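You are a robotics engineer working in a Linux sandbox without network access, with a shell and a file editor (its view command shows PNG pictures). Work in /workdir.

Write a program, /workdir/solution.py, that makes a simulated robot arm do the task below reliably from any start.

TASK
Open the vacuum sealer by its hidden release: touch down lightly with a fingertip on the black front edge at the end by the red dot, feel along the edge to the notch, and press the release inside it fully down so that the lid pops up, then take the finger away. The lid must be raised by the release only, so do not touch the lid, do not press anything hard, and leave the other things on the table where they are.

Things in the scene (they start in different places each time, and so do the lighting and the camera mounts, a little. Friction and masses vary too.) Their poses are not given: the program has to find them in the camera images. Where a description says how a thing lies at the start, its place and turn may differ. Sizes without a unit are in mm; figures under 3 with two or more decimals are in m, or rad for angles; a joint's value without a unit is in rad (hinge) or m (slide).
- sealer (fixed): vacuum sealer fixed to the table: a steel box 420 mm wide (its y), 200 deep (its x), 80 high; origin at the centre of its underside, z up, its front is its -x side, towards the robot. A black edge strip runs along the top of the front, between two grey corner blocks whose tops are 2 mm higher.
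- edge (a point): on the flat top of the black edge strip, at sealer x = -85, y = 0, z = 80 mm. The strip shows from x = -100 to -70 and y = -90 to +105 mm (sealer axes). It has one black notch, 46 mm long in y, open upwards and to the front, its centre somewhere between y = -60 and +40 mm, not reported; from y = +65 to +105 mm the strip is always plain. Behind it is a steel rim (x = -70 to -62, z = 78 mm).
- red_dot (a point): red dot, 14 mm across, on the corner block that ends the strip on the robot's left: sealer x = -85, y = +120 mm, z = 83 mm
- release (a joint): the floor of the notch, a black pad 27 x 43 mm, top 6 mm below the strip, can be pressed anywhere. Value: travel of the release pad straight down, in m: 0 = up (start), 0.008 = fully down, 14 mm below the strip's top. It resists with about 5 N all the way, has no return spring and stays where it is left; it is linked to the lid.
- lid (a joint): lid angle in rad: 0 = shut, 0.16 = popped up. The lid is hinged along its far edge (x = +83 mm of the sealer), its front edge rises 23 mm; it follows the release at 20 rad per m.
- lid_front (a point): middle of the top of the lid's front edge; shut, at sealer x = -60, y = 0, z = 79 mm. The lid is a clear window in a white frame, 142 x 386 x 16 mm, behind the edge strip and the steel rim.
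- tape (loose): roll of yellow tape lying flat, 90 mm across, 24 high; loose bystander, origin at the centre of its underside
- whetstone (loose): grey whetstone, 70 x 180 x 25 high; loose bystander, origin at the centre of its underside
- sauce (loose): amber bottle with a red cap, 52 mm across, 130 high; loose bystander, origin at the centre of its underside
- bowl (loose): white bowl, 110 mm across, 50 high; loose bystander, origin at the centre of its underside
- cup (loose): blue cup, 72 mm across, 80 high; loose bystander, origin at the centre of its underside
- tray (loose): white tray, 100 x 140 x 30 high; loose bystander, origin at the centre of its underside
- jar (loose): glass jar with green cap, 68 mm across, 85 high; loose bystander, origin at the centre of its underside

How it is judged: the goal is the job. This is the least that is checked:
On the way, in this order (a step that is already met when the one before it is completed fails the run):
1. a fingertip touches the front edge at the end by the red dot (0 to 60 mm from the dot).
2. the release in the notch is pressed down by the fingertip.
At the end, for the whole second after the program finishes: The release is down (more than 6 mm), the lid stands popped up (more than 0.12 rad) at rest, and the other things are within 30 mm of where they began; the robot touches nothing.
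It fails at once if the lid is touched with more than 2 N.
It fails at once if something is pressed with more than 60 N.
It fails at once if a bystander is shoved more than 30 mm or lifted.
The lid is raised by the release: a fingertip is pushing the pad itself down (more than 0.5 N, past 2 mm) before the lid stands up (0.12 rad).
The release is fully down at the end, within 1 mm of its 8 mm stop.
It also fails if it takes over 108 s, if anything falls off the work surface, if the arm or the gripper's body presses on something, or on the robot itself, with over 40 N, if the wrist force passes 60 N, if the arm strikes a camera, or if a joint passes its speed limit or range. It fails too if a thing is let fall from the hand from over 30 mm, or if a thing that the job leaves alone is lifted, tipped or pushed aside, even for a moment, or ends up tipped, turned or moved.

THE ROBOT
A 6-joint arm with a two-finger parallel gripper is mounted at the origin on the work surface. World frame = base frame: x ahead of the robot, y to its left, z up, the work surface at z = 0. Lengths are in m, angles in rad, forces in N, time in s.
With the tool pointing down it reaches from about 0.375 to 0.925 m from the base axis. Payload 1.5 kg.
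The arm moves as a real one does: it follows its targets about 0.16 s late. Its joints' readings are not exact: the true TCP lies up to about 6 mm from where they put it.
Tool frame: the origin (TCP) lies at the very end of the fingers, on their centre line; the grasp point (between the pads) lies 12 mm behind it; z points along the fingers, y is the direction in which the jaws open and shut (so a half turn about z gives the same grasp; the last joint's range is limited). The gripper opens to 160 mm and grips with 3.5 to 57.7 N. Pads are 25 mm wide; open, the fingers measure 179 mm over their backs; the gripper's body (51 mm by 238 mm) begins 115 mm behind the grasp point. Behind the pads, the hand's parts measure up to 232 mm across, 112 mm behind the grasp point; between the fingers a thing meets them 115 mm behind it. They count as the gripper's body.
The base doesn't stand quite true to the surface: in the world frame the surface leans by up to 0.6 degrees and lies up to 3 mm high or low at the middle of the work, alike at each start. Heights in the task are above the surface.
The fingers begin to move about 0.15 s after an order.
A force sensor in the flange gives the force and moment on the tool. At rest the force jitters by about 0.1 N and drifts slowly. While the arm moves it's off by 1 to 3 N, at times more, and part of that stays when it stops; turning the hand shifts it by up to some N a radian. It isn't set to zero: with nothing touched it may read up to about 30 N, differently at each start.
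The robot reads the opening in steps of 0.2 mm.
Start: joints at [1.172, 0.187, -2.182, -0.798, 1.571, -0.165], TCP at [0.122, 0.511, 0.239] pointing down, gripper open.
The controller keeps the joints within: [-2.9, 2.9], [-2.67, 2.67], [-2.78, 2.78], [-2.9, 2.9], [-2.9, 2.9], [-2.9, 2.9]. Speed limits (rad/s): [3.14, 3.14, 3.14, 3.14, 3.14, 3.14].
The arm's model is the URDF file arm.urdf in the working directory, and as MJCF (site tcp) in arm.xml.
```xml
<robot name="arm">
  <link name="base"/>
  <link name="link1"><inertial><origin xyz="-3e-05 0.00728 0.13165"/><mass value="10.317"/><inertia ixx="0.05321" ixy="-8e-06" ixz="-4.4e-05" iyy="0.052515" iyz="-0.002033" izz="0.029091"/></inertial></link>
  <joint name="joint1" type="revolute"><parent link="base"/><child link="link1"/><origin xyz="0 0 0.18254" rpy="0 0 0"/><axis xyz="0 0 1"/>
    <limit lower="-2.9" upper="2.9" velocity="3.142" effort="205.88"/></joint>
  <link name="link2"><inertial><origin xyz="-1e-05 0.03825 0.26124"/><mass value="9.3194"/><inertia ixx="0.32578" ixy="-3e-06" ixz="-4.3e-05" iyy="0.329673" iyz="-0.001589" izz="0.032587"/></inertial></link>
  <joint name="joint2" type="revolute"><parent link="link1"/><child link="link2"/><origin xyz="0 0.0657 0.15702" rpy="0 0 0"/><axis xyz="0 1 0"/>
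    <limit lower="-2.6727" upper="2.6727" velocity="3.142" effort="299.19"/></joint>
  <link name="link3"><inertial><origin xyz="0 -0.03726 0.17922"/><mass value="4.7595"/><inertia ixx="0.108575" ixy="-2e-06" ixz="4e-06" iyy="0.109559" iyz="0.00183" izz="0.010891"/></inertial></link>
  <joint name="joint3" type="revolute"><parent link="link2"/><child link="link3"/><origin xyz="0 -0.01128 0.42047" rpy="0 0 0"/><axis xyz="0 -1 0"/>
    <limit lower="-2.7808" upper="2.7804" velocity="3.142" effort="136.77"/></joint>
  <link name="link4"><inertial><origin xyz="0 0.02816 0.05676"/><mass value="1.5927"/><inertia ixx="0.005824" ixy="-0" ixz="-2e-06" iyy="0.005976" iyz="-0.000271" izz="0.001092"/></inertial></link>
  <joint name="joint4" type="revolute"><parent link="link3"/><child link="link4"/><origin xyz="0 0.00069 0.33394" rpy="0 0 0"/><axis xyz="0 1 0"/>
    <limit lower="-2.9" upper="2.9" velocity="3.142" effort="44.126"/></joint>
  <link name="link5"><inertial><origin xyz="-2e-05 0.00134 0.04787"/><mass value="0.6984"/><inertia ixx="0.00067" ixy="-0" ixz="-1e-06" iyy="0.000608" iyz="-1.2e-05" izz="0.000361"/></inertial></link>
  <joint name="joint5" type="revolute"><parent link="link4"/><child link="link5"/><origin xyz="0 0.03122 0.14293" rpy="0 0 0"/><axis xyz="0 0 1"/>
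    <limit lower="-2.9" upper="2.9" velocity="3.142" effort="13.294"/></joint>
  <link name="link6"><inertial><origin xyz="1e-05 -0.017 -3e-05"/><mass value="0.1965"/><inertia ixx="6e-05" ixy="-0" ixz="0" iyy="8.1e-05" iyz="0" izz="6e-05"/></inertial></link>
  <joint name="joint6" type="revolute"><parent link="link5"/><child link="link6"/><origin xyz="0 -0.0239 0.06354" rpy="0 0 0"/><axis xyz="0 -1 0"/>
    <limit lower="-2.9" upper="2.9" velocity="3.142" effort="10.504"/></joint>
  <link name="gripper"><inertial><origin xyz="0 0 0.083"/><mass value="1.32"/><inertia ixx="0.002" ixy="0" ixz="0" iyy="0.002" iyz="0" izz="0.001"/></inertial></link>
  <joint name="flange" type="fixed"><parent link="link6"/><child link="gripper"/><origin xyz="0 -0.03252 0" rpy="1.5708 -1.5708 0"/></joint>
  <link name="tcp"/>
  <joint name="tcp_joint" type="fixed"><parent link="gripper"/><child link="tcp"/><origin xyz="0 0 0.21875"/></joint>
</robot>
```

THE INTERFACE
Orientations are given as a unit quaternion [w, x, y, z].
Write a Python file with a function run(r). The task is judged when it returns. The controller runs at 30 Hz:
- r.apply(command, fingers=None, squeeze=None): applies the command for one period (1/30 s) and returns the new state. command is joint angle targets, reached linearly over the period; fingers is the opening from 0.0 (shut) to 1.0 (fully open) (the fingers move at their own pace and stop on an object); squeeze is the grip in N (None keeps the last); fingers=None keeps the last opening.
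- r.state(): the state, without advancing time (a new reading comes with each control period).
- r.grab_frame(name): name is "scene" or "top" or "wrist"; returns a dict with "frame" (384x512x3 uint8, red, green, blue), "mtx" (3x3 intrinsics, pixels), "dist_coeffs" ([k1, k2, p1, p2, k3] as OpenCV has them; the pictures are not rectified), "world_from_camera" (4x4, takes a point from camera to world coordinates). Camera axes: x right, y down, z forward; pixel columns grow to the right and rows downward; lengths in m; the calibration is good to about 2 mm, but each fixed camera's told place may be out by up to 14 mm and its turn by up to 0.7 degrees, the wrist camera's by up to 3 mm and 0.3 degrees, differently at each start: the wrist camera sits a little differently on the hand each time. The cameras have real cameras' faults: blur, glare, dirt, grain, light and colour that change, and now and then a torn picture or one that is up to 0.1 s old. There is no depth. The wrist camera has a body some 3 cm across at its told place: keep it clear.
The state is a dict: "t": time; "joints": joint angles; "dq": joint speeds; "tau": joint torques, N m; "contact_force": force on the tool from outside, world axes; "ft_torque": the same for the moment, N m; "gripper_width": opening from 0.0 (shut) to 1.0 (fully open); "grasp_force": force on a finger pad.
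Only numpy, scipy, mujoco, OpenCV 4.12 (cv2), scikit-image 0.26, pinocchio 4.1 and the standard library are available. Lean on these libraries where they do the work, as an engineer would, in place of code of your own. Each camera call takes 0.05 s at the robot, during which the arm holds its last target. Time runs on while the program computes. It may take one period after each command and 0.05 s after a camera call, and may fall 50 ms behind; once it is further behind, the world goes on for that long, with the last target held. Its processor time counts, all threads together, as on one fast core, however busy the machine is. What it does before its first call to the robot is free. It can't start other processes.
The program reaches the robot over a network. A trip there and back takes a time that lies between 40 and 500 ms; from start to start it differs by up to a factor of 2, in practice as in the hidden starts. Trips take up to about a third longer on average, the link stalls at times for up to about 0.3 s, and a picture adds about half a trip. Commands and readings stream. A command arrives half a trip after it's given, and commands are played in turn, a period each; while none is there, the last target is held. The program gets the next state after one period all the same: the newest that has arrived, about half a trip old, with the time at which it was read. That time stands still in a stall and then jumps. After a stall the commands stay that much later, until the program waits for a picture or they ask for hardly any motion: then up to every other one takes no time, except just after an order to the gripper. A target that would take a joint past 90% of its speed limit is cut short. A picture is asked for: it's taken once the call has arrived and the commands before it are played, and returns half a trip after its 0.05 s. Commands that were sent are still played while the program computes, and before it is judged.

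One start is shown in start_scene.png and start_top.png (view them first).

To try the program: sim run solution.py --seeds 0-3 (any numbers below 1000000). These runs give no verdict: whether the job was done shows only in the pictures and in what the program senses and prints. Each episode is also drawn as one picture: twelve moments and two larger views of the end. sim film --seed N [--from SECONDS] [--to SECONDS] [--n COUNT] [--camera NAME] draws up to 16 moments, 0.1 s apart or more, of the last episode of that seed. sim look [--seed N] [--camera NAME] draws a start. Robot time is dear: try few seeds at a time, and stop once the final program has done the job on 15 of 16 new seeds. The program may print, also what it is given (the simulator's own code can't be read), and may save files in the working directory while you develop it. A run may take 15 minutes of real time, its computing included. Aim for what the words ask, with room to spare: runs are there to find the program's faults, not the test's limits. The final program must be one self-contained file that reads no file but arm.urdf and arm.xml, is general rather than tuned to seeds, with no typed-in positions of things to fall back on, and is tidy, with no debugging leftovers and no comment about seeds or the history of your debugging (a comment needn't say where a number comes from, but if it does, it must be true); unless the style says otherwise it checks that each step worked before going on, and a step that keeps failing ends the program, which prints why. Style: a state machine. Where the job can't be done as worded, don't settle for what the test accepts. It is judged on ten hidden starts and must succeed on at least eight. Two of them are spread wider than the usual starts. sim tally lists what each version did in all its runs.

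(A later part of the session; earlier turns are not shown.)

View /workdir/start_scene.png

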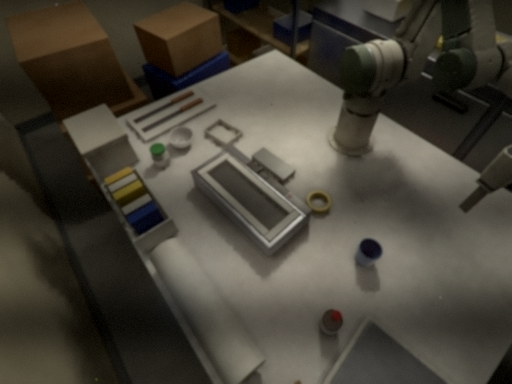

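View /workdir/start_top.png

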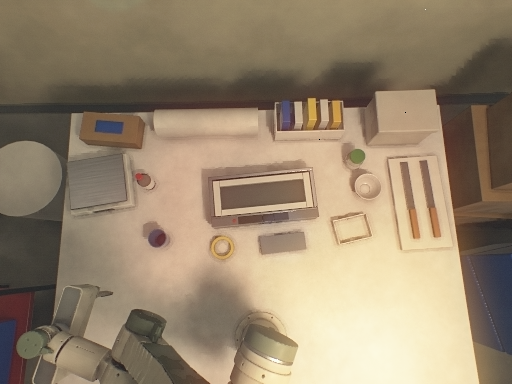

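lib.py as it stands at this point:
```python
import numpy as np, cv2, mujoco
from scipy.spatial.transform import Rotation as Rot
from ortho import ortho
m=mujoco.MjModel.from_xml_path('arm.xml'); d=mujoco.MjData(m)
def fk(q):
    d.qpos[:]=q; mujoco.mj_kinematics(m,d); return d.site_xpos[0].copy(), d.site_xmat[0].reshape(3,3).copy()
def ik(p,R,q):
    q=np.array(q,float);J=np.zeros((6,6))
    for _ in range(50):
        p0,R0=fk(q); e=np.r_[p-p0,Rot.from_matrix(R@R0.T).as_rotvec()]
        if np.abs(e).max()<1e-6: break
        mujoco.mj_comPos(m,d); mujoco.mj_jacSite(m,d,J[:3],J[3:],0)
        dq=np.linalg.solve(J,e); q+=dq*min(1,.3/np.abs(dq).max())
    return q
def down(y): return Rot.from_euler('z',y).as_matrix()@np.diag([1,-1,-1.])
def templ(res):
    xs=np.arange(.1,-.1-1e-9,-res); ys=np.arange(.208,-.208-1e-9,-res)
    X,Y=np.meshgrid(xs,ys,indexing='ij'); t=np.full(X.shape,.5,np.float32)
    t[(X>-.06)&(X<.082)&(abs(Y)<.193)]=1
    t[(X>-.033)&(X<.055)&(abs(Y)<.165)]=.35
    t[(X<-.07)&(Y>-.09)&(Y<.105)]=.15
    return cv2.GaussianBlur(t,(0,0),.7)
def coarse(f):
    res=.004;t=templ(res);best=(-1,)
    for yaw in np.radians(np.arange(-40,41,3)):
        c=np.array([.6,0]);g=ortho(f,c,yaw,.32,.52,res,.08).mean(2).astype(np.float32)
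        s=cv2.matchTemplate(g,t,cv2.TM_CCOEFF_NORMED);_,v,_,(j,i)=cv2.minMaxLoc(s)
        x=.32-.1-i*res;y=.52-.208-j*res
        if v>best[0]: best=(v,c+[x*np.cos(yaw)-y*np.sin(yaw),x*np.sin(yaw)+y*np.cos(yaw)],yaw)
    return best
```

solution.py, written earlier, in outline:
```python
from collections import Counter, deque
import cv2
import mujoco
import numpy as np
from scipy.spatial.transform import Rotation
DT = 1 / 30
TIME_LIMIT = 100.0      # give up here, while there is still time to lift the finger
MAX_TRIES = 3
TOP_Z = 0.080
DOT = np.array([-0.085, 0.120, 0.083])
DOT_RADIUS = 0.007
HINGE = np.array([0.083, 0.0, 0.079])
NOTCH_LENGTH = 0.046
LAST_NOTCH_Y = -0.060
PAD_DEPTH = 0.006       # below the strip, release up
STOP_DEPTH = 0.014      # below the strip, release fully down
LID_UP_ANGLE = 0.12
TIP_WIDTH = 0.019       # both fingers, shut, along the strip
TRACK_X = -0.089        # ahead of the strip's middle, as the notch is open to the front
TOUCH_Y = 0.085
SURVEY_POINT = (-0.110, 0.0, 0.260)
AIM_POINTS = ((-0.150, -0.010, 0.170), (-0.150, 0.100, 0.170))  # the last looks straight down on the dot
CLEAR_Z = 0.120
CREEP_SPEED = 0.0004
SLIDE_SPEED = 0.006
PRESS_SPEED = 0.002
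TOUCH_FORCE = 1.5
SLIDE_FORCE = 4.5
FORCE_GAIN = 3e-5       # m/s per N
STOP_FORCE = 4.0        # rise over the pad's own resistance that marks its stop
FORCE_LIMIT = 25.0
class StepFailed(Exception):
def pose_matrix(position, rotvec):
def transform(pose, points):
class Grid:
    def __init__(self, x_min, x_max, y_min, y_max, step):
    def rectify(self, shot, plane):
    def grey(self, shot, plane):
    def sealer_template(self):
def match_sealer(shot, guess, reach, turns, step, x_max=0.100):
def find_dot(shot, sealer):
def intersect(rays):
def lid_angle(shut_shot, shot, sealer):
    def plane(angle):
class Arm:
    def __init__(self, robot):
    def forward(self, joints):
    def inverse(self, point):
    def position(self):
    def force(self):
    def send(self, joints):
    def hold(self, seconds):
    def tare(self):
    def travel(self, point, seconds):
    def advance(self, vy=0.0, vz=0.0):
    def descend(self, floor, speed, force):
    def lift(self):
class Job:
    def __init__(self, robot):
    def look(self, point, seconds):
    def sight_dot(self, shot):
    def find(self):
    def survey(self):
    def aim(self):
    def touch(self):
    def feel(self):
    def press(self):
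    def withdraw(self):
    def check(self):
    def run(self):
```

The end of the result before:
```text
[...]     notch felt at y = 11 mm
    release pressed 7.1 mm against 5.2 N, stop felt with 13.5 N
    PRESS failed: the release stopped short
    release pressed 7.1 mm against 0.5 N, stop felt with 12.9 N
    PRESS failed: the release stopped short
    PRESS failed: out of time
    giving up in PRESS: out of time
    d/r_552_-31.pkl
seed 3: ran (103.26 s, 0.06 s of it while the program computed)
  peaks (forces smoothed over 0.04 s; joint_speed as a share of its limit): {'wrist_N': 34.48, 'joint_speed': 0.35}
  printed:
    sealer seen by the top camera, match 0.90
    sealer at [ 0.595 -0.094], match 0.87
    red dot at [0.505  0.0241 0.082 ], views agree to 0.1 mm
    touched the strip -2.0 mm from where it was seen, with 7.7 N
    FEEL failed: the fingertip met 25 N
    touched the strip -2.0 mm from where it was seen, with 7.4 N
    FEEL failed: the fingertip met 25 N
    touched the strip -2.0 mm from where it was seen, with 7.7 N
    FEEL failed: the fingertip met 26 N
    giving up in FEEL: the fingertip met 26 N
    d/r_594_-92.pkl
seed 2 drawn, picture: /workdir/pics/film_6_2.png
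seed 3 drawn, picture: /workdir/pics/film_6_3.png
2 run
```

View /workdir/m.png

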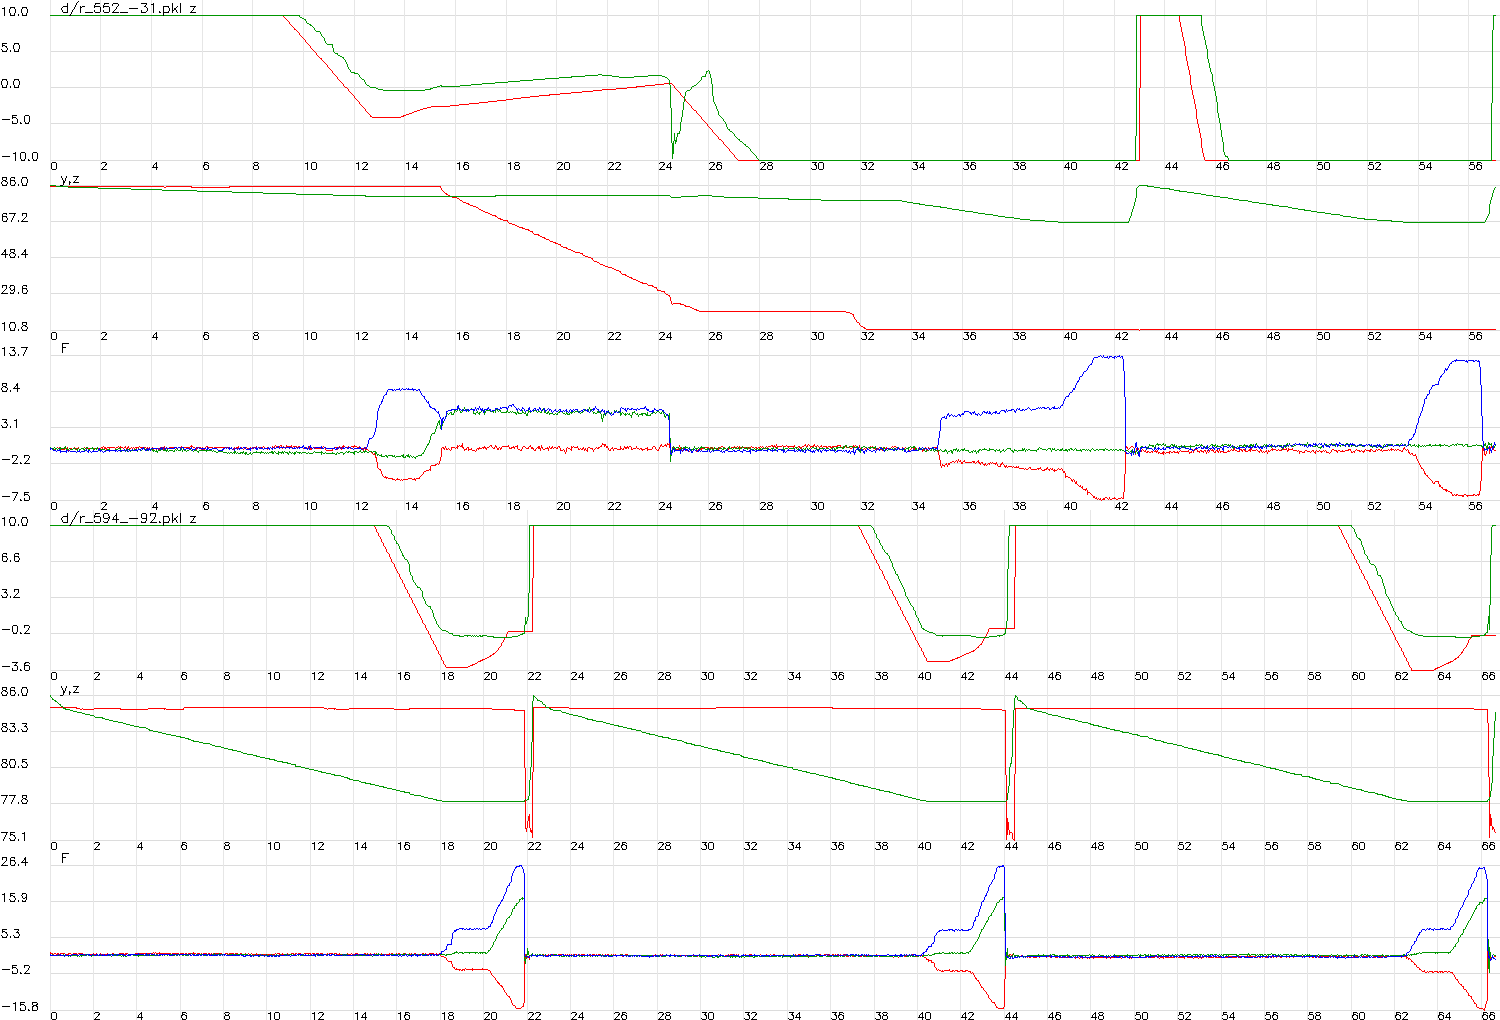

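```bash
cd /workdir; cat > a2.py <<'E'
from solution import *
import pickle,glob
np.set_printoptions(precision=3,suppress=True,linewidth=200)
class R:
    def state(s):return {'joints':np.zeros(6)}
A=Arm(R())
for n,ts in (('d/r_552_-31.pkl',np.r_[12:17:.4,18,20,23,36,38,42]),('d/r_594_-92.pkl',np.r_[17.5:22:.3])):
    L,F=pickle.load(open(n,'rb'));L=L[L[:,6]<.086];S=F[-1][2].copy()
    x,y=[int(v) for v in n[4:-4].split('_')]
    # recover the frame from logged position
    p=A.forward(L[0,10:16])[0];S[:3,3]=p-S[:3,:3]@L[0,4:7];A.sealer=S
    print(n,'yaw',np.degrees(S[1,0]),'q',L[400,10:16])
    for t in ts:
        i=int(t*30);l=L[i];A.joints=l[10:16]
        dly=25 if '552' in n else 26
        qc=A.inverse(L[i-dly,1:4]);A.forward(l[10:16]);mujoco.mj_comPos(A.model,A.data);J=np.zeros((3,6));mujoco.mj_jacSite(A.model,A.data,J,None,0)
        print('%.1f'%t,l[7:10].round(1),'dp',(l[4:7]-L[i-dly,1:4])*1e3,'tau',(J.T@S[:3,:3]@l[7:10]).round(2),'e',(l[10:16]-qc)*1e3)
    print(J)
E
python3 a2.py
```

View /workdir/pics/film_6_2.png

```text
d/r_552_-31.pkl yaw -9.357888321357999 q [-0.04   0.608 -2.449 -1.487  1.571  0.124]
12.0 [ 0.4 -0.8  0.1] dp [ 0.034  0.028 -0.002] tau [-0.44 -0.12  0.21 -0.1  -0.24  0.  ] e [ 0.057 -0.918  0.255  1.088 -0.03  -0.007]
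12.4 [ 0.  -0.6  0.1] dp [0.044 0.028 0.05 ] tau [-0.27 -0.05  0.   -0.01 -0.16  0.  ] e [ 0.06  -1.056  0.275  1.248 -0.027 -0.007]
12.8 [-0.7 -0.5  2.2] dp [0.054 0.028 0.113] tau [-0.11 -0.83  0.05 -0.24 -0.1  -0.  ] e [ 0.079 -1.172  0.097  0.911 -0.064  0.001]
13.2 [-4.2 -1.1  7.8] dp [0.069 0.029 0.236] tau [ 0.08 -2.59 -0.76 -0.44 -0.17 -0.  ] e [ 0.144 -1.359 -0.158  0.452 -0.177  0.029]
13.6 [-4.4 -1.   8.7] dp [0.071 0.03  0.377] tau [ 0.19 -2.96 -0.69 -0.57 -0.11 -0.  ] e [ 0.152 -1.745 -0.314  0.471 -0.197  0.032]
14.0 [-4.5 -1.3  8.6] dp [0.072 0.031 0.377] tau [ 0.08 -2.88 -0.81 -0.5  -0.19 -0.  ] e [ 0.154 -1.732 -0.325  0.43  -0.195  0.032]
14.4 [-4.4 -1.2  8.7] dp [0.071 0.03  0.376] tau [ 0.08 -2.93 -0.7  -0.55 -0.18 -0.  ] e [ 0.152 -1.731 -0.326  0.43  -0.194  0.033]
14.8 [-3.3 -0.2  7.3] dp [0.067 0.496 0.356] tau [ 0.36 -2.62 -0.27 -0.61  0.05 -0.  ] e [ 0.545 -1.53  -0.202  0.199  0.806 -0.161]
15.2 [-2.4  2.5  5.6] dp [0.059 2.705 0.335] tau [ 1.48 -2.14  0.08 -0.6   0.77 -0.  ] e [ 2.347 -1.083  0.742  0.357  5.67   1.039]
15.6 [0.4 4.4 4.6] dp [0.48  1.792 0.305] tau [ 1.96 -2.43  1.63 -1.21  1.19  0.  ] e [ 0.667 -0.734  0.885 -0.133  3.987 -0.134]
16.0 [0.1 5.7 5.7] dp [0.552 1.981 0.279] tau [ 2.61 -2.88  1.75 -1.37  1.56  0.  ] e [ 1.132 -0.524  1.177 -0.172  4.297  0.578]
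16.4 [-0.1  5.7  5.7] dp [0.617 1.561 0.286] tau [ 2.66 -2.81  1.61 -1.31  1.58 -0.  ] e [ 0.268 -0.521  0.904 -0.524  4.244 -0.262]
16.8 [-0.4  5.1  6. ] dp [0.629 1.909 0.288] tau [ 2.39 -2.88  1.48 -1.28  1.4  -0.  ] e [ 1.008 -0.499  1.21  -0.249  4.217  0.477]
18.0 [0.3 5.3 6.1] dp [0.638 2.24  0.276] tau [ 2.41 -3.05  1.85 -1.46  1.46  0.  ] e [ 2.172 -0.464  1.637  0.194  4.207  1.651]
20.0 [0.1 5.1 5.4] dp [0.633 2.215 0.251] tau [ 2.32 -2.62  1.46 -1.22  1.39  0.  ] e [ 1.756 -0.515  1.413  0.155  4.201  1.241]
23.0 [-0.1  5.3  5.8] dp [0.562 1.891 0.169] tau [ 2.44 -2.69  1.29 -1.2   1.46 -0.  ] e [ 1.071 -0.548  1.08   0.234  4.318  0.673]
36.0 [-2.1 -0.2  5. ] dp [ 0.018 -0.009 -0.007] tau [ 0.03 -1.76 -0.19 -0.48 -0.09 -0.  ] e [ 0.047 -0.719  0.141  0.75  -0.095  0.016]
38.0 [-2.8 -0.2  5.7] dp [ 0.023 -0.023  0.235] tau [ 0.1  -1.86 -0.52 -0.42 -0.08 -0.  ] e [-0.085 -1.819  0.24   2.097  0.085  0.009]
42.0 [-7.2 -0.2 13.3] dp [ 0.061 -0.03   0.45 ] tau [ 0.39 -4.1  -1.7  -0.77 -0.14 -0.  ] e [ 0.006 -1.979 -0.585  0.291 -0.091  0.005]
[[ 0.006 -0.271  0.597 -0.27   0.054  0.   ]
 [ 0.466  0.055 -0.12   0.054  0.27  -0.   ]
 [ 0.    -0.458  0.201 -0.207 -0.     0.   ]]
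d/r_594_-92.pkl yaw 2.19945944546884 q [-0.195  0.609 -2.388 -1.426  1.571 -0.233]
17.5 [0.7 0.3 0.4] dp [-0.024 -0.048 -0.086] tau [ 0.18 -0.33  0.44 -0.23  0.13  0.  ] e [-0.106 -0.018  0.021  0.076  0.008  0.002]
17.8 [0.6 0.3 0.2] dp [-0.008 -0.052 -0.107] tau [ 0.17 -0.22  0.35 -0.18  0.12  0.  ] e [-0.108  0.113  0.042 -0.066  0.006  0.002]
18.1 [-0.2  0.4  1.2] dp [ 0.01  -0.055 -0.067] tau [ 0.18 -0.51  0.15 -0.17  0.09 -0.  ] e [-0.096  0.021  0.005 -0.124 -0.014 -0.01 ]
18.4 [-1.5  0.4  3.4] dp [ 0.019 -0.054  0.024] tau [ 0.17 -1.27 -0.1  -0.27  0.02 -0.  ] e [ 0.088 -0.172 -0.085 -0.223 -0.332 -0.03 ]
18.7 [-3.9  0.9  7.2] dp [ 0.03  -0.058  0.122] tau [ 0.31 -2.5  -0.6  -0.39 -0.02 -0.  ] e [ 0.133 -0.347 -0.251 -0.48  -0.417  0.049]
19.0 [-4.2  0.8  8. ] dp [ 0.032 -0.059  0.238] tau [ 0.26 -2.82 -0.59 -0.47 -0.06 -0.  ] e [ 0.142 -0.706 -0.285 -0.217 -0.436  0.049]
19.3 [-3.9  1.1  7.7] dp [ 0.031 -0.059  0.293] tau [ 0.42 -2.76 -0.5  -0.49  0.04 -0.  ] e [ 0.137 -0.871 -0.322 -0.138 -0.425  0.049]
19.6 [-4.   1.   7.8] dp [ 0.028 -0.057  0.291] tau [ 0.4  -2.78 -0.51 -0.48  0.03 -0.  ] e [ 0.137 -0.871 -0.323 -0.137 -0.424  0.048]
19.9 [-4.   0.9  7.7] dp [ 0.03  -0.058  0.292] tau [ 0.33 -2.74 -0.54 -0.47 -0.02 -0.  ] e [ 0.137 -0.87  -0.324 -0.139 -0.424  0.046]
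20.2 [-4.2  1.3  8.2] dp [ 0.031 -0.006  0.286] tau [ 0.53 -2.91 -0.58 -0.49  0.09 -0.  ] e [-0.055 -0.869 -0.373 -0.162  0.104 -1.438]
20.5 [-6.2  4.  11.6] dp [0.039 1.033 0.246] tau [ 1.84 -3.91 -1.31 -0.47  0.69 -0.  ] e [-0.027 -0.965 -0.898 -0.377  3.728 -1.908]
20.8 [-8.8  7.5 15.8] dp [0.052 2.813 0.212] tau [ 3.5  -5.1  -2.26 -0.43  1.48 -0.  ] e [ 1.014 -1.125 -1.653 -0.723  8.151 -1.464]
21.1 [-11.6  10.9  19.9] dp [0.066 4.592 0.185] tau [ 5.09 -6.22 -3.35 -0.31  2.21 -0.  ] e [ 2.129 -1.277 -2.413 -1.091 12.426 -0.992]
21.4 [-14.6  13.9  25. ] dp [0.082 6.367 0.147] tau [ 6.51 -7.74 -4.33 -0.33  2.86 -0.  ] e [ 2.87  -1.461 -3.198 -1.329 17.356 -1.047]
21.7 [-15.4  16.5  26.3] dp [0.086 8.15  0.084] tau [ 7.82 -8.04 -4.86 -0.21  3.54 -0.  ] e [ 3.944 -1.668 -3.795 -1.16  21.693 -0.63 ]
[[ 0.011 -0.257  0.593 -0.269  0.057  0.   ]
 [ 0.502  0.054 -0.125  0.057  0.269  0.   ]
 [ 0.    -0.494  0.252 -0.206  0.006  0.   ]]
```

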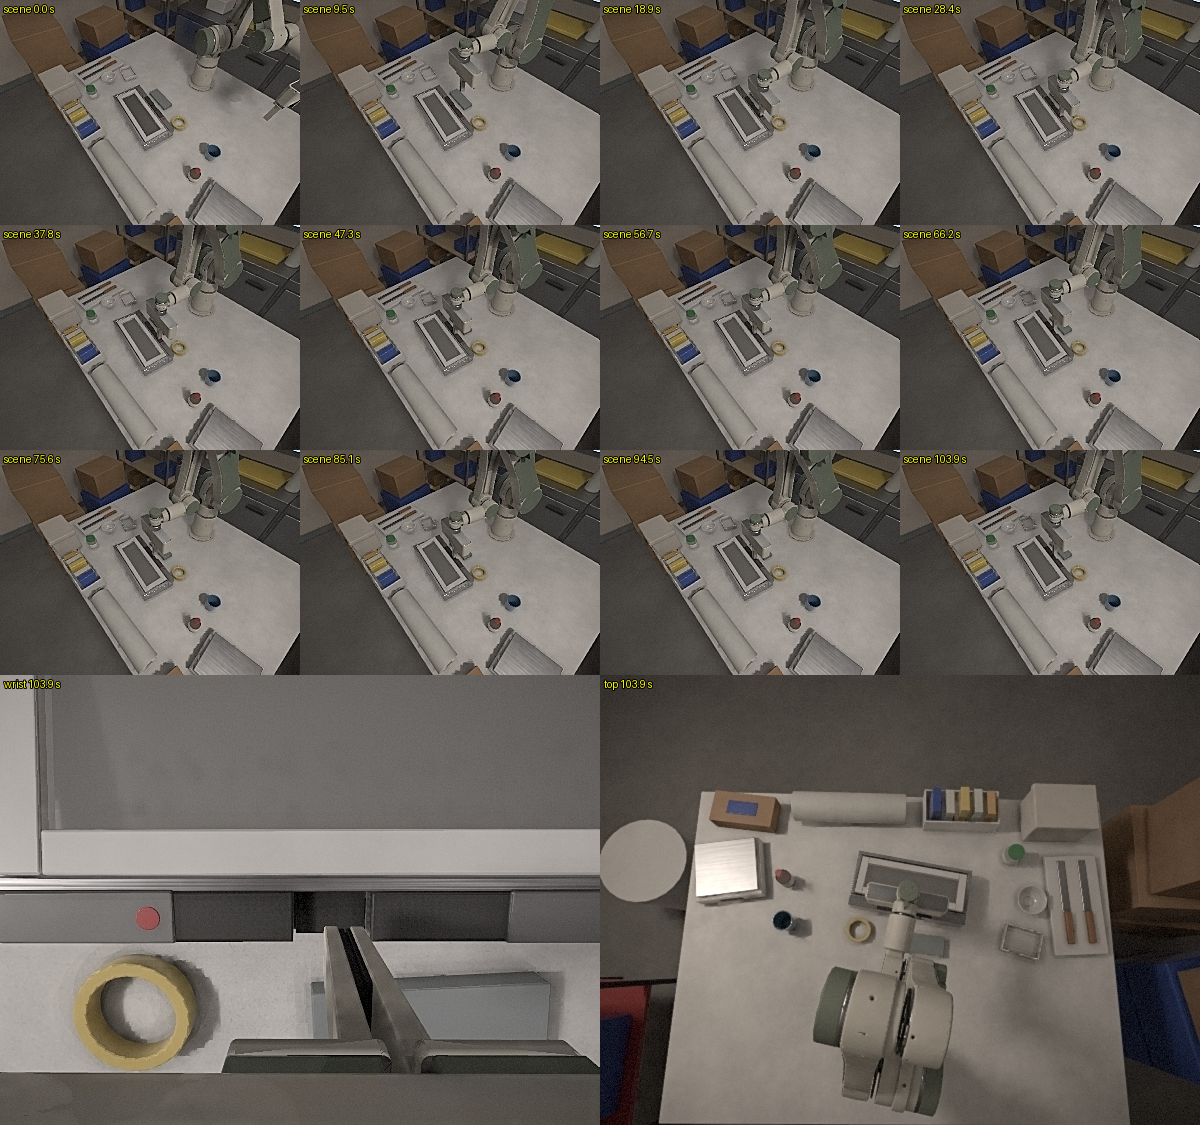

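```bash
cd /workdir; cat > a3.py <<'E'
from lib import *
np.set_printoptions(precision=2,suppress=True,linewidth=200)
K=np.array([1500,6000,1220,450,158,100.])
for th in (0,12,20,25):
  print('tilt',th)
  for y,yaw in ((.2,-18),(.08,-9),(-.01,2),(-.12,10),(-.21,18)):
    Rz=Rot.from_euler('z',yaw,degrees=True).as_matrix()
    q=ik(np.array([.5,y,.08]),Rz@Rot.from_euler('x',th,degrees=True).as_matrix()@np.diag([1,-1,-1.]),[0,.6,-2.4,-1.4,1.57,0]);fk(q);mujoco.mj_comPos(m,d)
    J=np.zeros((3,6));mujoco.mj_jacSite(m,d,J,None,0);J=Rz.T@J;C=J@np.diag(1/K)@J.T*1e3;S=np.linalg.inv(C)
    print(y,yaw,'q',q,'Czz,Czy',C[2,2].round(2),C[2,1].round(2),'stuck dF/mm y',S[:,1],'z',S[:,2])
E
python3 a3.py
```

```text
tilt 0
0.2 -18 q [ 0.22  0.63 -2.28 -1.33  1.57  0.53] Czz,Czy 0.21 0.15 stuck dF/mm y [ 5.36  5.04 -9.97] z [-15.23  -9.97  30.06]
0.08 -9 q [-0.01  0.61 -2.38 -1.41  1.57  0.14] Czz,Czy 0.19 0.04 stuck dF/mm y [ 1.98  1.94 -3.24] z [-16.93  -3.24  30.1 ]
-0.01 2 q [-0.19  0.6  -2.4  -1.43  1.57 -0.23] Czz,Czy 0.19 -0.06 stuck dF/mm y [-1.76  1.87  3.11] z [-16.71   3.11  30.03]
-0.12 10 q [-0.4   0.61 -2.35 -1.39  1.57 -0.58] Czz,Czy 0.2 -0.15 stuck dF/mm y [-4.66  4.25  8.91] z [-15.07   8.91  30.16]
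-0.21 18 q [-0.56  0.63 -2.27 -1.33  1.57 -0.87] Czz,Czy 0.21 -0.22 stuck dF/mm y [-5.87  7.77 13.44] z [-12.4   13.44  30.01]
tilt 12
0.2 -18 q [ 0.12  0.69 -2.38 -1.59  1.76  0.44] Czz,Czy 0.23 0.19 stuck dF/mm y [  5.39   6.32 -10.11] z [-11.29 -10.11  22.89]
0.08 -9 q [-0.13  0.63 -2.42 -1.48  1.78  0.03] Czz,Czy 0.2 0.1 stuck dF/mm y [ 3.69  3.01 -6.27] z [-16.16  -6.27  28.8 ]
-0.01 2 q [-0.3   0.58 -2.37 -1.31  1.77 -0.35] Czz,Czy 0.19 -0.0 stuck dF/mm y [-0.12  1.6   0.19] z [-20.79   0.19  36.83]
-0.12 10 q [-0.49  0.57 -2.26 -1.13  1.73 -0.68] Czz,Czy 0.18 -0.11 stuck dF/mm y [-4.43  3.39  8.54] z [-20.71   8.54  41.14]
-0.21 18 q [-0.62  0.59 -2.13 -0.98  1.69 -0.95] Czz,Czy 0.18 -0.19 stuck dF/mm y [-5.77  6.59 13.7 ] z [-15.51  13.7   38.16]
tilt 20
0.2 -18 q [ 0.05  0.76 -2.44 -1.75  1.9   0.39] Czz,Czy 0.26 0.22 stuck dF/mm y [ 5.06  6.99 -9.39] z [-8.61 -9.39 17.73]
0.08 -9 q [-0.21  0.64 -2.44 -1.5   1.92 -0.05] Czz,Czy 0.22 0.14 stuck dF/mm y [ 4.65  4.05 -7.84] z [-15.19  -7.84  26.68]
-0.01 2 q [-0.37  0.57 -2.34 -1.2   1.89 -0.43] Czz,Czy 0.19 0.03 stuck dF/mm y [ 1.17  1.78 -2.02] z [-22.55  -2.02  39.43]
-0.12 10 q [-0.55  0.56 -2.19 -0.94  1.83 -0.75] Czz,Czy 0.17 -0.08 stuck dF/mm y [-3.37  2.7   6.64] z [-20.9    6.64  42.11]
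-0.21 18 q [-0.66  0.6  -2.02 -0.75  1.76 -1.  ] Czz,Czy 0.16 -0.16 stuck dF/mm y [-4.18  4.8  10.38] z [-13.39  10.38  34.42]
tilt 25
0.2 -18 q [ 0.01  0.81 -2.46 -1.85  1.98  0.35] Czz,Czy 0.28 0.23 stuck dF/mm y [ 4.89  7.42 -8.89] z [-7.27 -8.89 15.01]
0.08 -9 q [-0.25  0.66 -2.45 -1.49  2.01 -0.1 ] Czz,Czy 0.24 0.16 stuck dF/mm y [ 5.16  4.77 -8.58] z [-14.55  -8.58  25.15]
-0.01 2 q [-0.41  0.57 -2.32 -1.12  1.96 -0.49] Czz,Czy 0.2 0.04 stuck dF/mm y [ 1.89  2.02 -3.24] z [-22.87  -3.24  39.77]
-0.12 10 q [-0.58  0.57 -2.14 -0.83  1.89 -0.8 ] Czz,Czy 0.17 -0.07 stuck dF/mm y [-2.54  2.36  5.12] z [-19.27   5.12  39.58]
-0.21 18 q [-0.68  0.61 -1.94 -0.62  1.8  -1.04] Czz,Czy 0.15 -0.14 stuck dF/mm y [-3.1   3.82  8.02] z [-11.26   8.02  30.17]
```

```bash
cd /workdir; cat > a3.py <<'E'
from lib import *
np.set_printoptions(precision=2,suppress=True,linewidth=200)
K=np.array([1500,6000,1220,450,158,100.])
for th,pi in ((0,-20),(0,20),(0,30),(0,40),(0,45),(10,30),(20,30),(10,40),(20,20)):
  print('roll',th,'pitch',pi)
  for y,yaw in ((.2,-18),(.08,-9),(-.01,2),(-.12,10),(-.21,18)):
    Rz=Rot.from_euler('z',yaw,degrees=True).as_matrix()
    q=ik(np.array([.5,y,.08]),Rz@Rot.from_euler('yx',[pi,th],degrees=True).as_matrix()@np.diag([1,-1,-1.]),[0,.6,-2.4,-1.4,1.57,0]);fk(q);mujoco.mj_comPos(m,d)
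    J=np.zeros((3,6));mujoco.mj_jacSite(m,d,J,None,0);J=Rz.T@J;C=J@np.diag(1/K)@J.T*1e3;S=np.linalg.inv(C)
    print(y,yaw,'q',q,'Czz,Czy',C[2,2].round(2),C[2,1].round(2),'stuck dF/mm y',S[:,1],'z',S[:,2])
E
python3 a3.py
```

```text
roll 0 pitch -20
0.2 -18 q [ 0.32  0.87 -2.44 -2.03  1.37  0.61] Czz,Czy 0.27 0.07 stuck dF/mm y [ 2.84  2.95 -3.25] z [-7.29 -3.25 10.99]
0.08 -9 q [ 0.02  0.98 -2.58 -2.33  1.51  0.17] Czz,Czy 0.25 0.01 stuck dF/mm y [ 1.01  1.72 -0.91] z [-6.55 -0.91  9.58]
-0.01 2 q [-0.25  1.   -2.61 -2.38  1.67 -0.27] Czz,Czy 0.24 -0.01 stuck dF/mm y [-0.72  1.64  0.69] z [-6.69  0.69  9.78]
-0.12 10 q [-0.53  0.91 -2.57 -2.18  1.79 -0.67] Czz,Czy 0.25 -0.06 stuck dF/mm y [-2.46  2.54  2.8 ] z [-7.7   2.8  11.63]
-0.21 18 q [-0.71  0.8  -2.45 -1.87  1.87 -1.  ] Czz,Czy 0.26 -0.13 stuck dF/mm y [-4.43  4.68  6.32] z [-9.26  6.32 15.28]
roll 0 pitch 20
0.2 -18 q [ 0.14  0.6  -1.99 -0.7   1.72  0.43] Czz,Czy 0.15 0.17 stuck dF/mm y [  3.71   4.74 -10.13] z [-11.69 -10.13  33.13]
0.08 -9 q [-0.04  0.56 -2.04 -0.68  1.61  0.11] Czz,Czy 0.13 0.05 stuck dF/mm y [ 1.43  1.89 -3.32] z [-14.11  -3.32  34.98]
-0.01 2 q [-0.16  0.56 -2.05 -0.69  1.51 -0.18] Czz,Czy 0.13 -0.07 stuck dF/mm y [-1.36  1.9   3.51] z [-13.65   3.51  34.11]
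-0.12 10 q [-0.32  0.58 -2.03 -0.74  1.41 -0.47] Czz,Czy 0.15 -0.18 stuck dF/mm y [-3.21  4.11  8.98] z [-10.99   8.98  31.3 ]
-0.21 18 q [-0.44  0.62 -2.   -0.79  1.33 -0.72] Czz,Czy 0.18 -0.26 stuck dF/mm y [-3.46  6.91 12.06] z [-7.47 12.06 27.46]
roll 0 pitch 30
0.2 -18 q [ 0.11  0.65 -1.82 -0.41  1.78  0.37] Czz,Czy 0.13 0.16 stuck dF/mm y [ 1.86  3.4  -6.56] z [-6.51 -6.56 24.07]
0.08 -9 q [-0.04  0.62 -1.84 -0.37  1.63  0.1 ] Czz,Czy 0.1 0.04 stuck dF/mm y [ 0.68  1.74 -1.97] z [-7.4  -1.97 24.27]
-0.01 2 q [-0.14  0.62 -1.85 -0.38  1.48 -0.16] Czz,Czy 0.1 -0.07 stuck dF/mm y [-0.6   1.74  2.21] z [-7.23  2.21 23.84]
-0.12 10 q [-0.28  0.64 -1.85 -0.44  1.35 -0.4 ] Czz,Czy 0.13 -0.17 stuck dF/mm y [-1.61  3.07  5.99] z [-6.21  5.99 22.97]
-0.21 18 q [-0.39  0.67 -1.84 -0.52  1.24 -0.64] Czz,Czy 0.17 -0.26 stuck dF/mm y [-1.98  5.19  8.83] z [-4.54  8.83 21.46]
roll 0 pitch 40
0.2 -18 q [ 0.09  0.73 -1.63 -0.13  1.82  0.31] Czz,Czy 0.11 0.14 stuck dF/mm y [ 0.77  2.52 -4.02] z [-3.22 -4.02 17.42]
0.08 -9 q [-0.05  0.71 -1.64 -0.08  1.64  0.08] Czz,Czy 0.08 0.04 stuck dF/mm y [ 0.29  1.65 -1.12] z [-3.44 -1.12 17.19]
-0.01 2 q [-0.13  0.71 -1.64 -0.09  1.46 -0.13] Czz,Czy 0.09 -0.06 stuck dF/mm y [-0.17  1.64  1.35] z [-3.39  1.35 16.99]
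-0.12 10 q [-0.26  0.72 -1.65 -0.15  1.3  -0.34] Czz,Czy 0.11 -0.15 stuck dF/mm y [-0.63  2.35  3.79] z [-3.13  3.79 16.87]
-0.21 18 q [-0.35  0.74 -1.66 -0.25  1.16 -0.54] Czz,Czy 0.16 -0.24 stuck dF/mm y [-0.98  3.77  6.12] z [-2.56  6.12 16.63]
roll 0 pitch 45
0.2 -18 q [ 0.08  0.78 -1.53  0.01  1.84  0.28] Czz,Czy 0.1 0.13 stuck dF/mm y [ 0.45  2.23 -3.11] z [-2.12 -3.11 15.04]
0.08 -9 q [-0.05  0.77 -1.53  0.06  1.64  0.07] Czz,Czy 0.08 0.03 stuck dF/mm y [ 0.18  1.62 -0.84] z [-2.16 -0.84 14.79]
-0.01 2 q [-0.13  0.77 -1.53  0.05  1.45 -0.12] Czz,Czy 0.08 -0.05 stuck dF/mm y [-0.04  1.61  1.06] z [-2.12  1.06 14.66]
-0.12 10 q [-0.25  0.77 -1.54 -0.01  1.28 -0.31] Czz,Czy 0.11 -0.14 stuck dF/mm y [-0.33  2.11  2.99] z [-2.07  2.99 14.68]
-0.21 18 q [-0.34  0.78 -1.57 -0.11  1.13 -0.5 ] Czz,Czy 0.15 -0.23 stuck dF/mm y [-0.63  3.21  5.02] z [-1.85  5.02 14.74]
roll 10 pitch 30
0.2 -18 q [ 0.05  0.63 -1.91 -0.51  1.9   0.24] Czz,Czy 0.15 0.2 stuck dF/mm y [ 2.67  4.78 -9.23] z [-7.82 -9.23 27.31]
0.08 -9 q [-0.11  0.61 -1.88 -0.39  1.75 -0.05] Czz,Czy 0.1 0.08 stuck dF/mm y [ 1.04  2.04 -3.33] z [-7.88 -3.33 25.55]
-0.01 2 q [-0.21  0.63 -1.83 -0.33  1.6  -0.3 ] Czz,Czy 0.09 -0.03 stuck dF/mm y [-0.28  1.59  1.01] z [-6.75  1.01 23.26]
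-0.12 10 q [-0.34  0.65 -1.78 -0.32  1.45 -0.53] Czz,Czy 0.1 -0.13 stuck dF/mm y [-1.07  2.33  4.19] z [-5.22  4.19 21.19]
-0.21 18 q [-0.44  0.69 -1.73 -0.34  1.34 -0.74] Czz,Czy 0.14 -0.21 stuck dF/mm y [-1.34  3.64  6.39] z [-3.63  6.39 19.36]
roll 20 pitch 30
0.2 -18 q [-0.01  0.63 -1.97 -0.59  2.02  0.11] Czz,Czy 0.18 0.23 stuck dF/mm y [  3.45   6.47 -11.65] z [ -8.68 -11.65  28.93]
0.08 -9 q [-0.17  0.62 -1.89 -0.38  1.86 -0.2 ] Czz,Czy 0.11 0.11 stuck dF/mm y [ 1.33  2.48 -4.47] z [-7.85 -4.47 25.47]
-0.01 2 q [-0.27  0.65 -1.79 -0.25  1.7  -0.44] Czz,Czy 0.09 0.01 stuck dF/mm y [-0.02  1.6  -0.07] z [-5.87 -0.07 21.55]
-0.12 10 q [-0.39  0.69 -1.68 -0.18  1.55 -0.66] Czz,Czy 0.09 -0.08 stuck dF/mm y [-0.63  1.88  2.55] z [-4.04  2.55 18.61]
-0.21 18 q [-0.48  0.74 -1.59 -0.15  1.42 -0.84] Czz,Czy 0.11 -0.16 stuck dF/mm y [-0.83  2.58  4.14] z [-2.6   4.14 16.49]
roll 10 pitch 40
0.2 -18 q [ 0.04  0.71 -1.71 -0.21  1.92  0.17] Czz,Czy 0.13 0.18 stuck dF/mm y [ 1.04  3.17 -5.42] z [-3.88 -5.42 19.18]
0.08 -9 q [-0.11  0.71 -1.66 -0.1   1.74 -0.07] Czz,Czy 0.09 0.07 stuck dF/mm y [ 0.36  1.79 -1.85] z [-3.61 -1.85 17.74]
-0.01 2 q [-0.19  0.72 -1.62 -0.05  1.56 -0.28] Czz,Czy 0.08 -0.03 stuck dF/mm y [-0.1   1.56  0.65] z [-3.08  0.65 16.6 ]
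-0.12 10 q [-0.31  0.74 -1.58 -0.06  1.39 -0.48] Czz,Czy 0.1 -0.12 stuck dF/mm y [-0.44  1.95  2.71] z [-2.5   2.71 15.74]
-0.21 18 q [-0.4   0.77 -1.56 -0.1   1.25 -0.66] Czz,Czy 0.13 -0.2 stuck dF/mm y [-0.66  2.82  4.47] z [-1.89  4.47 15.06]
roll 20 pitch 20
0.2 -18 q [ 0.    0.61 -2.16 -0.95  1.99  0.2 ] Czz,Czy 0.22 0.25 stuck dF/mm y [  6.23   9.49 -16.43] z [-13.17 -16.43  35.2 ]
0.08 -9 q [-0.19  0.57 -2.09 -0.71  1.89 -0.15] Czz,Czy 0.15 0.12 stuck dF/mm y [ 3.27  3.42 -7.96] z [-15.22  -7.96  37.17]
-0.01 2 q [-0.3   0.58 -1.98 -0.54  1.76 -0.44] Czz,Czy 0.11 0.01 stuck dF/mm y [ 0.1   1.63 -0.33] z [-11.78  -0.33  31.29]
-0.12 10 q [-0.44  0.62 -1.86 -0.42  1.64 -0.69] Czz,Czy 0.11 -0.09 stuck dF/mm y [-1.25  2.14  3.83] z [-7.79  3.83 25.35]
-0.21 18 q [-0.53  0.67 -1.74 -0.36  1.53 -0.9 ] Czz,Czy 0.12 -0.16 stuck dF/mm y [-1.47  3.13  5.74] z [-4.81  5.74 21.08]
```

```bash
cd /workdir; cat > a3.py <<'E'
from lib import *
np.set_printoptions(precision=2,suppress=True,linewidth=200)
K=np.array([1500,6000,1220,450,158,100.])
for pi in (0,-10,-15,-20,-25):
 for th in (0,10,20,30):
  o=[]
  for x,y,yaw in ((.46,.15,-15),(.46,-.01,2),(.5,-.01,2),(.5,-.12,10),(.5,-.21,18)):
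    Rz=Rot.from_euler('z',yaw,degrees=True).as_matrix()
    q=ik(np.array([x,y,.08]),Rz@Rot.from_euler('yx',[pi,th],degrees=True).as_matrix()@np.diag([1,-1,-1.]),[0,.6,-2.4,-1.4,1.57,0]);fk(q);mujoco.mj_comPos(m,d)
    J=np.zeros((3,6));mujoco.mj_jacSite(m,d,J,None,0);J=Rz.T@J;C=J@np.diag(1/K)@J.T*1e3;S=np.linalg.inv(C)
    o.append('q3 %.2f q4 %.2f Ceff %.2f slip %.2f kz %2.0f'%(q[2],q[3],C[2,2]+C[2,1],np.hypot(S[0,1],S[1,1])/max(S[2,1],.5),S[2,2]))
  print(pi,th,' | '.join(o))
E
python3 a3.py
```

```text
0 0 q3 -2.44 q4 -1.47 Ceff 0.28 slip 9.96 kz 30 | q3 -2.52 q4 -1.54 Ceff 0.11 slip 0.82 kz 29 | q3 -2.40 q4 -1.43 Ceff 0.13 slip 0.83 kz 30 | q3 -2.35 q4 -1.39 Ceff 0.04 slip 0.71 kz 30 | q3 -2.27 q4 -1.33 Ceff -0.01 slip 0.72 kz 30
0 10 q3 -2.52 q4 -1.65 Ceff 0.34 slip 11.87 kz 24 | q3 -2.50 q4 -1.43 Ceff 0.15 slip 2.34 kz 36 | q3 -2.38 q4 -1.33 Ceff 0.17 slip 2.24 kz 36 | q3 -2.28 q4 -1.17 Ceff 0.06 slip 0.66 kz 40 | q3 -2.15 q4 -1.04 Ceff -0.01 slip 0.65 kz 38
0 20 q3 -2.58 q4 -1.81 Ceff 0.41 slip 13.76 kz 19 | q3 -2.46 q4 -1.27 Ceff 0.20 slip 4.46 kz 42 | q3 -2.34 q4 -1.20 Ceff 0.22 slip 4.26 kz 39 | q3 -2.19 q4 -0.94 Ceff 0.09 slip 0.65 kz 42 | q3 -2.02 q4 -0.75 Ceff -0.00 slip 0.61 kz 34
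0 30 q3 -2.62 q4 -1.93 Ceff 0.49 slip 16.19 kz 15 | q3 -2.40 q4 -1.08 Ceff 0.22 slip 7.45 kz 46 | q3 -2.29 q4 -1.03 Ceff 0.25 slip 6.77 kz 39 | q3 -2.08 q4 -0.70 Ceff 0.10 slip 0.75 kz 36 | q3 -1.87 q4 -0.48 Ceff 0.02 slip 0.63 kz 26
-10 0 q3 -2.56 q4 -1.89 Ceff 0.28 slip 6.87 kz 16 | q3 -2.65 q4 -2.04 Ceff 0.15 slip 1.50 kz 15 | q3 -2.53 q4 -1.88 Ceff 0.17 slip 1.33 kz 17 | q3 -2.48 q4 -1.77 Ceff 0.11 slip 0.88 kz 19 | q3 -2.37 q4 -1.60 Ceff 0.05 slip 0.83 kz 22
-10 10 q3 -2.62 q4 -2.12 Ceff 0.33 slip 8.37 kz 13 | q3 -2.64 q4 -1.91 Ceff 0.21 slip 3.36 kz 18 | q3 -2.52 q4 -1.77 Ceff 0.23 slip 3.21 kz 19 | q3 -2.42 q4 -1.51 Ceff 0.13 slip 0.81 kz 27 | q3 -2.27 q4 -1.27 Ceff 0.04 slip 0.73 kz 33
-10 20 q3 -2.67 q4 -2.33 Ceff 0.40 slip 10.56 kz 11 | q3 -2.62 q4 -1.73 Ceff 0.26 slip 4.73 kz 22 | q3 -2.50 q4 -1.62 Ceff 0.29 slip 4.64 kz 22 | q3 -2.34 q4 -1.24 Ceff 0.15 slip 0.79 kz 35 | q3 -2.14 q4 -0.96 Ceff 0.04 slip 0.68 kz 37
-10 30 q3 -2.69 q4 -2.51 Ceff 0.49 slip 14.02 kz  9 | q3 -2.57 q4 -1.50 Ceff 0.29 slip 7.71 kz 26 | q3 -2.45 q4 -1.43 Ceff 0.32 slip 7.39 kz 25 | q3 -2.23 q4 -0.97 Ceff 0.15 slip 0.83 kz 37 | q3 -1.99 q4 -0.65 Ceff 0.04 slip 0.66 kz 31
-15 0 q3 -2.59 q4 -2.11 Ceff 0.27 slip 6.15 kz 12 | q3 -2.70 q4 -2.32 Ceff 0.18 slip 2.17 kz 11 | q3 -2.58 q4 -2.12 Ceff 0.20 slip 1.85 kz 12 | q3 -2.53 q4 -1.97 Ceff 0.14 slip 1.03 kz 15 | q3 -2.42 q4 -1.73 Ceff 0.09 slip 0.91 kz 19
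-15 10 q3 -2.65 q4 -2.36 Ceff 0.32 slip 7.79 kz 10 | q3 -2.70 q4 -2.19 Ceff 0.25 slip 3.44 kz 13 | q3 -2.58 q4 -2.01 Ceff 0.26 slip 3.26 kz 14 | q3 -2.48 q4 -1.70 Ceff 0.17 slip 0.96 kz 20 | q3 -2.32 q4 -1.39 Ceff 0.08 slip 0.80 kz 28
-15 20 q3 -2.69 q4 -2.59 Ceff 0.39 slip 10.46 kz  9 | q3 -2.68 q4 -2.00 Ceff 0.30 slip 4.72 kz 15 | q3 -2.56 q4 -1.86 Ceff 0.32 slip 4.64 kz 16 | q3 -2.40 q4 -1.41 Ceff 0.19 slip 0.93 kz 27 | q3 -2.20 q4 -1.06 Ceff 0.07 slip 0.73 kz 35
-15 30 q3 -2.70 q4 -2.77 Ceff 0.48 slip 14.99 kz  8 | q3 -2.64 q4 -1.75 Ceff 0.34 slip 7.40 kz 18 | q3 -2.52 q4 -1.66 Ceff 0.36 slip 7.18 kz 18 | q3 -2.30 q4 -1.11 Ceff 0.18 slip 0.95 kz 32 | q3 -2.06 q4 -0.74 Ceff 0.06 slip 0.69 kz 32
-20 0 q3 -2.62 q4 -2.33 Ceff 0.27 slip 5.92 kz 10 | q3 -2.73 q4 -2.61 Ceff 0.22 slip 2.96 kz  9 | q3 -2.61 q4 -2.38 Ceff 0.23 slip 2.61 kz 10 | q3 -2.57 q4 -2.18 Ceff 0.19 slip 1.26 kz 12 | q3 -2.45 q4 -1.87 Ceff 0.13 slip 1.02 kz 15
-20 10 q3 -2.66 q4 -2.59 Ceff 0.31 slip 7.86 kz  8 | q3 -2.74 q4 -2.48 Ceff 0.28 slip 3.53 kz 10 | q3 -2.62 q4 -2.27 Ceff 0.29 slip 3.32 kz 11 | q3 -2.53 q4 -1.89 Ceff 0.21 slip 1.20 kz 16 | q3 -2.37 q4 -1.51 Ceff 0.12 slip 0.88 kz 23
-20 20 q3 -2.68 q4 -2.82 Ceff 0.38 slip 11.26 kz  8 | q3 -2.73 q4 -2.29 Ceff 0.35 slip 4.69 kz 11 | q3 -2.61 q4 -2.12 Ceff 0.36 slip 4.60 kz 12 | q3 -2.46 q4 -1.58 Ceff 0.23 slip 1.17 kz 21 | q3 -2.25 q4 -1.17 Ceff 0.10 slip 0.79 kz 31
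-20 30 q3 -2.68 q4 -2.99 Ceff 0.47 slip 17.26 kz  7 | q3 -2.70 q4 -2.03 Ceff 0.39 slip 7.09 kz 13 | q3 -2.58 q4 -1.91 Ceff 0.41 slip 6.91 kz 13 | q3 -2.37 q4 -1.27 Ceff 0.22 slip 1.19 kz 26 | q3 -2.12 q4 -0.84 Ceff 0.08 slip 0.73 kz 31
-25 0 q3 -2.63 q4 -2.54 Ceff 0.26 slip 6.13 kz  8 | q3 -2.74 q4 -2.88 Ceff 0.25 slip 3.56 kz  8 | q3 -2.63 q4 -2.62 Ceff 0.26 slip 3.55 kz  8 | q3 -2.59 q4 -2.38 Ceff 0.24 slip 1.60 kz 10 | q3 -2.48 q4 -2.01 Ceff 0.18 slip 1.17 kz 13
-25 10 q3 -2.66 q4 -2.79 Ceff 0.31 slip 8.50 kz  7 | q3 -2.76 q4 -2.77 Ceff 0.32 slip 3.70 kz  9 | q3 -2.64 q4 -2.52 Ceff 0.33 slip 3.39 kz  9 | q3 -2.57 q4 -2.09 Ceff 0.26 slip 1.59 kz 12 | q3 -2.41 q4 -1.64 Ceff 0.16 slip 0.99 kz 18
-25 20 q3 -2.66 q4 -3.00 Ceff 0.37 slip 12.80 kz  7 | q3 -2.76 q4 -2.60 Ceff 0.39 slip 4.65 kz  9 | q3 -2.64 q4 -2.38 Ceff 0.40 slip 4.55 kz  9 | q3 -2.52 q4 -1.77 Ceff 0.28 slip 1.62 kz 16 | q3 -2.30 q4 -1.28 Ceff 0.14 slip 0.87 kz 25
-25 30 q3 -2.64 q4 -3.16 Ceff 0.45 slip 20.40 kz  7 | q3 -2.75 q4 -2.34 Ceff 0.44 slip 6.85 kz 10 | q3 -2.63 q4 -2.19 Ceff 0.45 slip 6.68 kz 10 | q3 -2.44 q4 -1.44 Ceff 0.26 slip 1.64 kz 20 | q3 -2.17 q4 -0.93 Ceff 0.10 slip 0.79 kz 29
```

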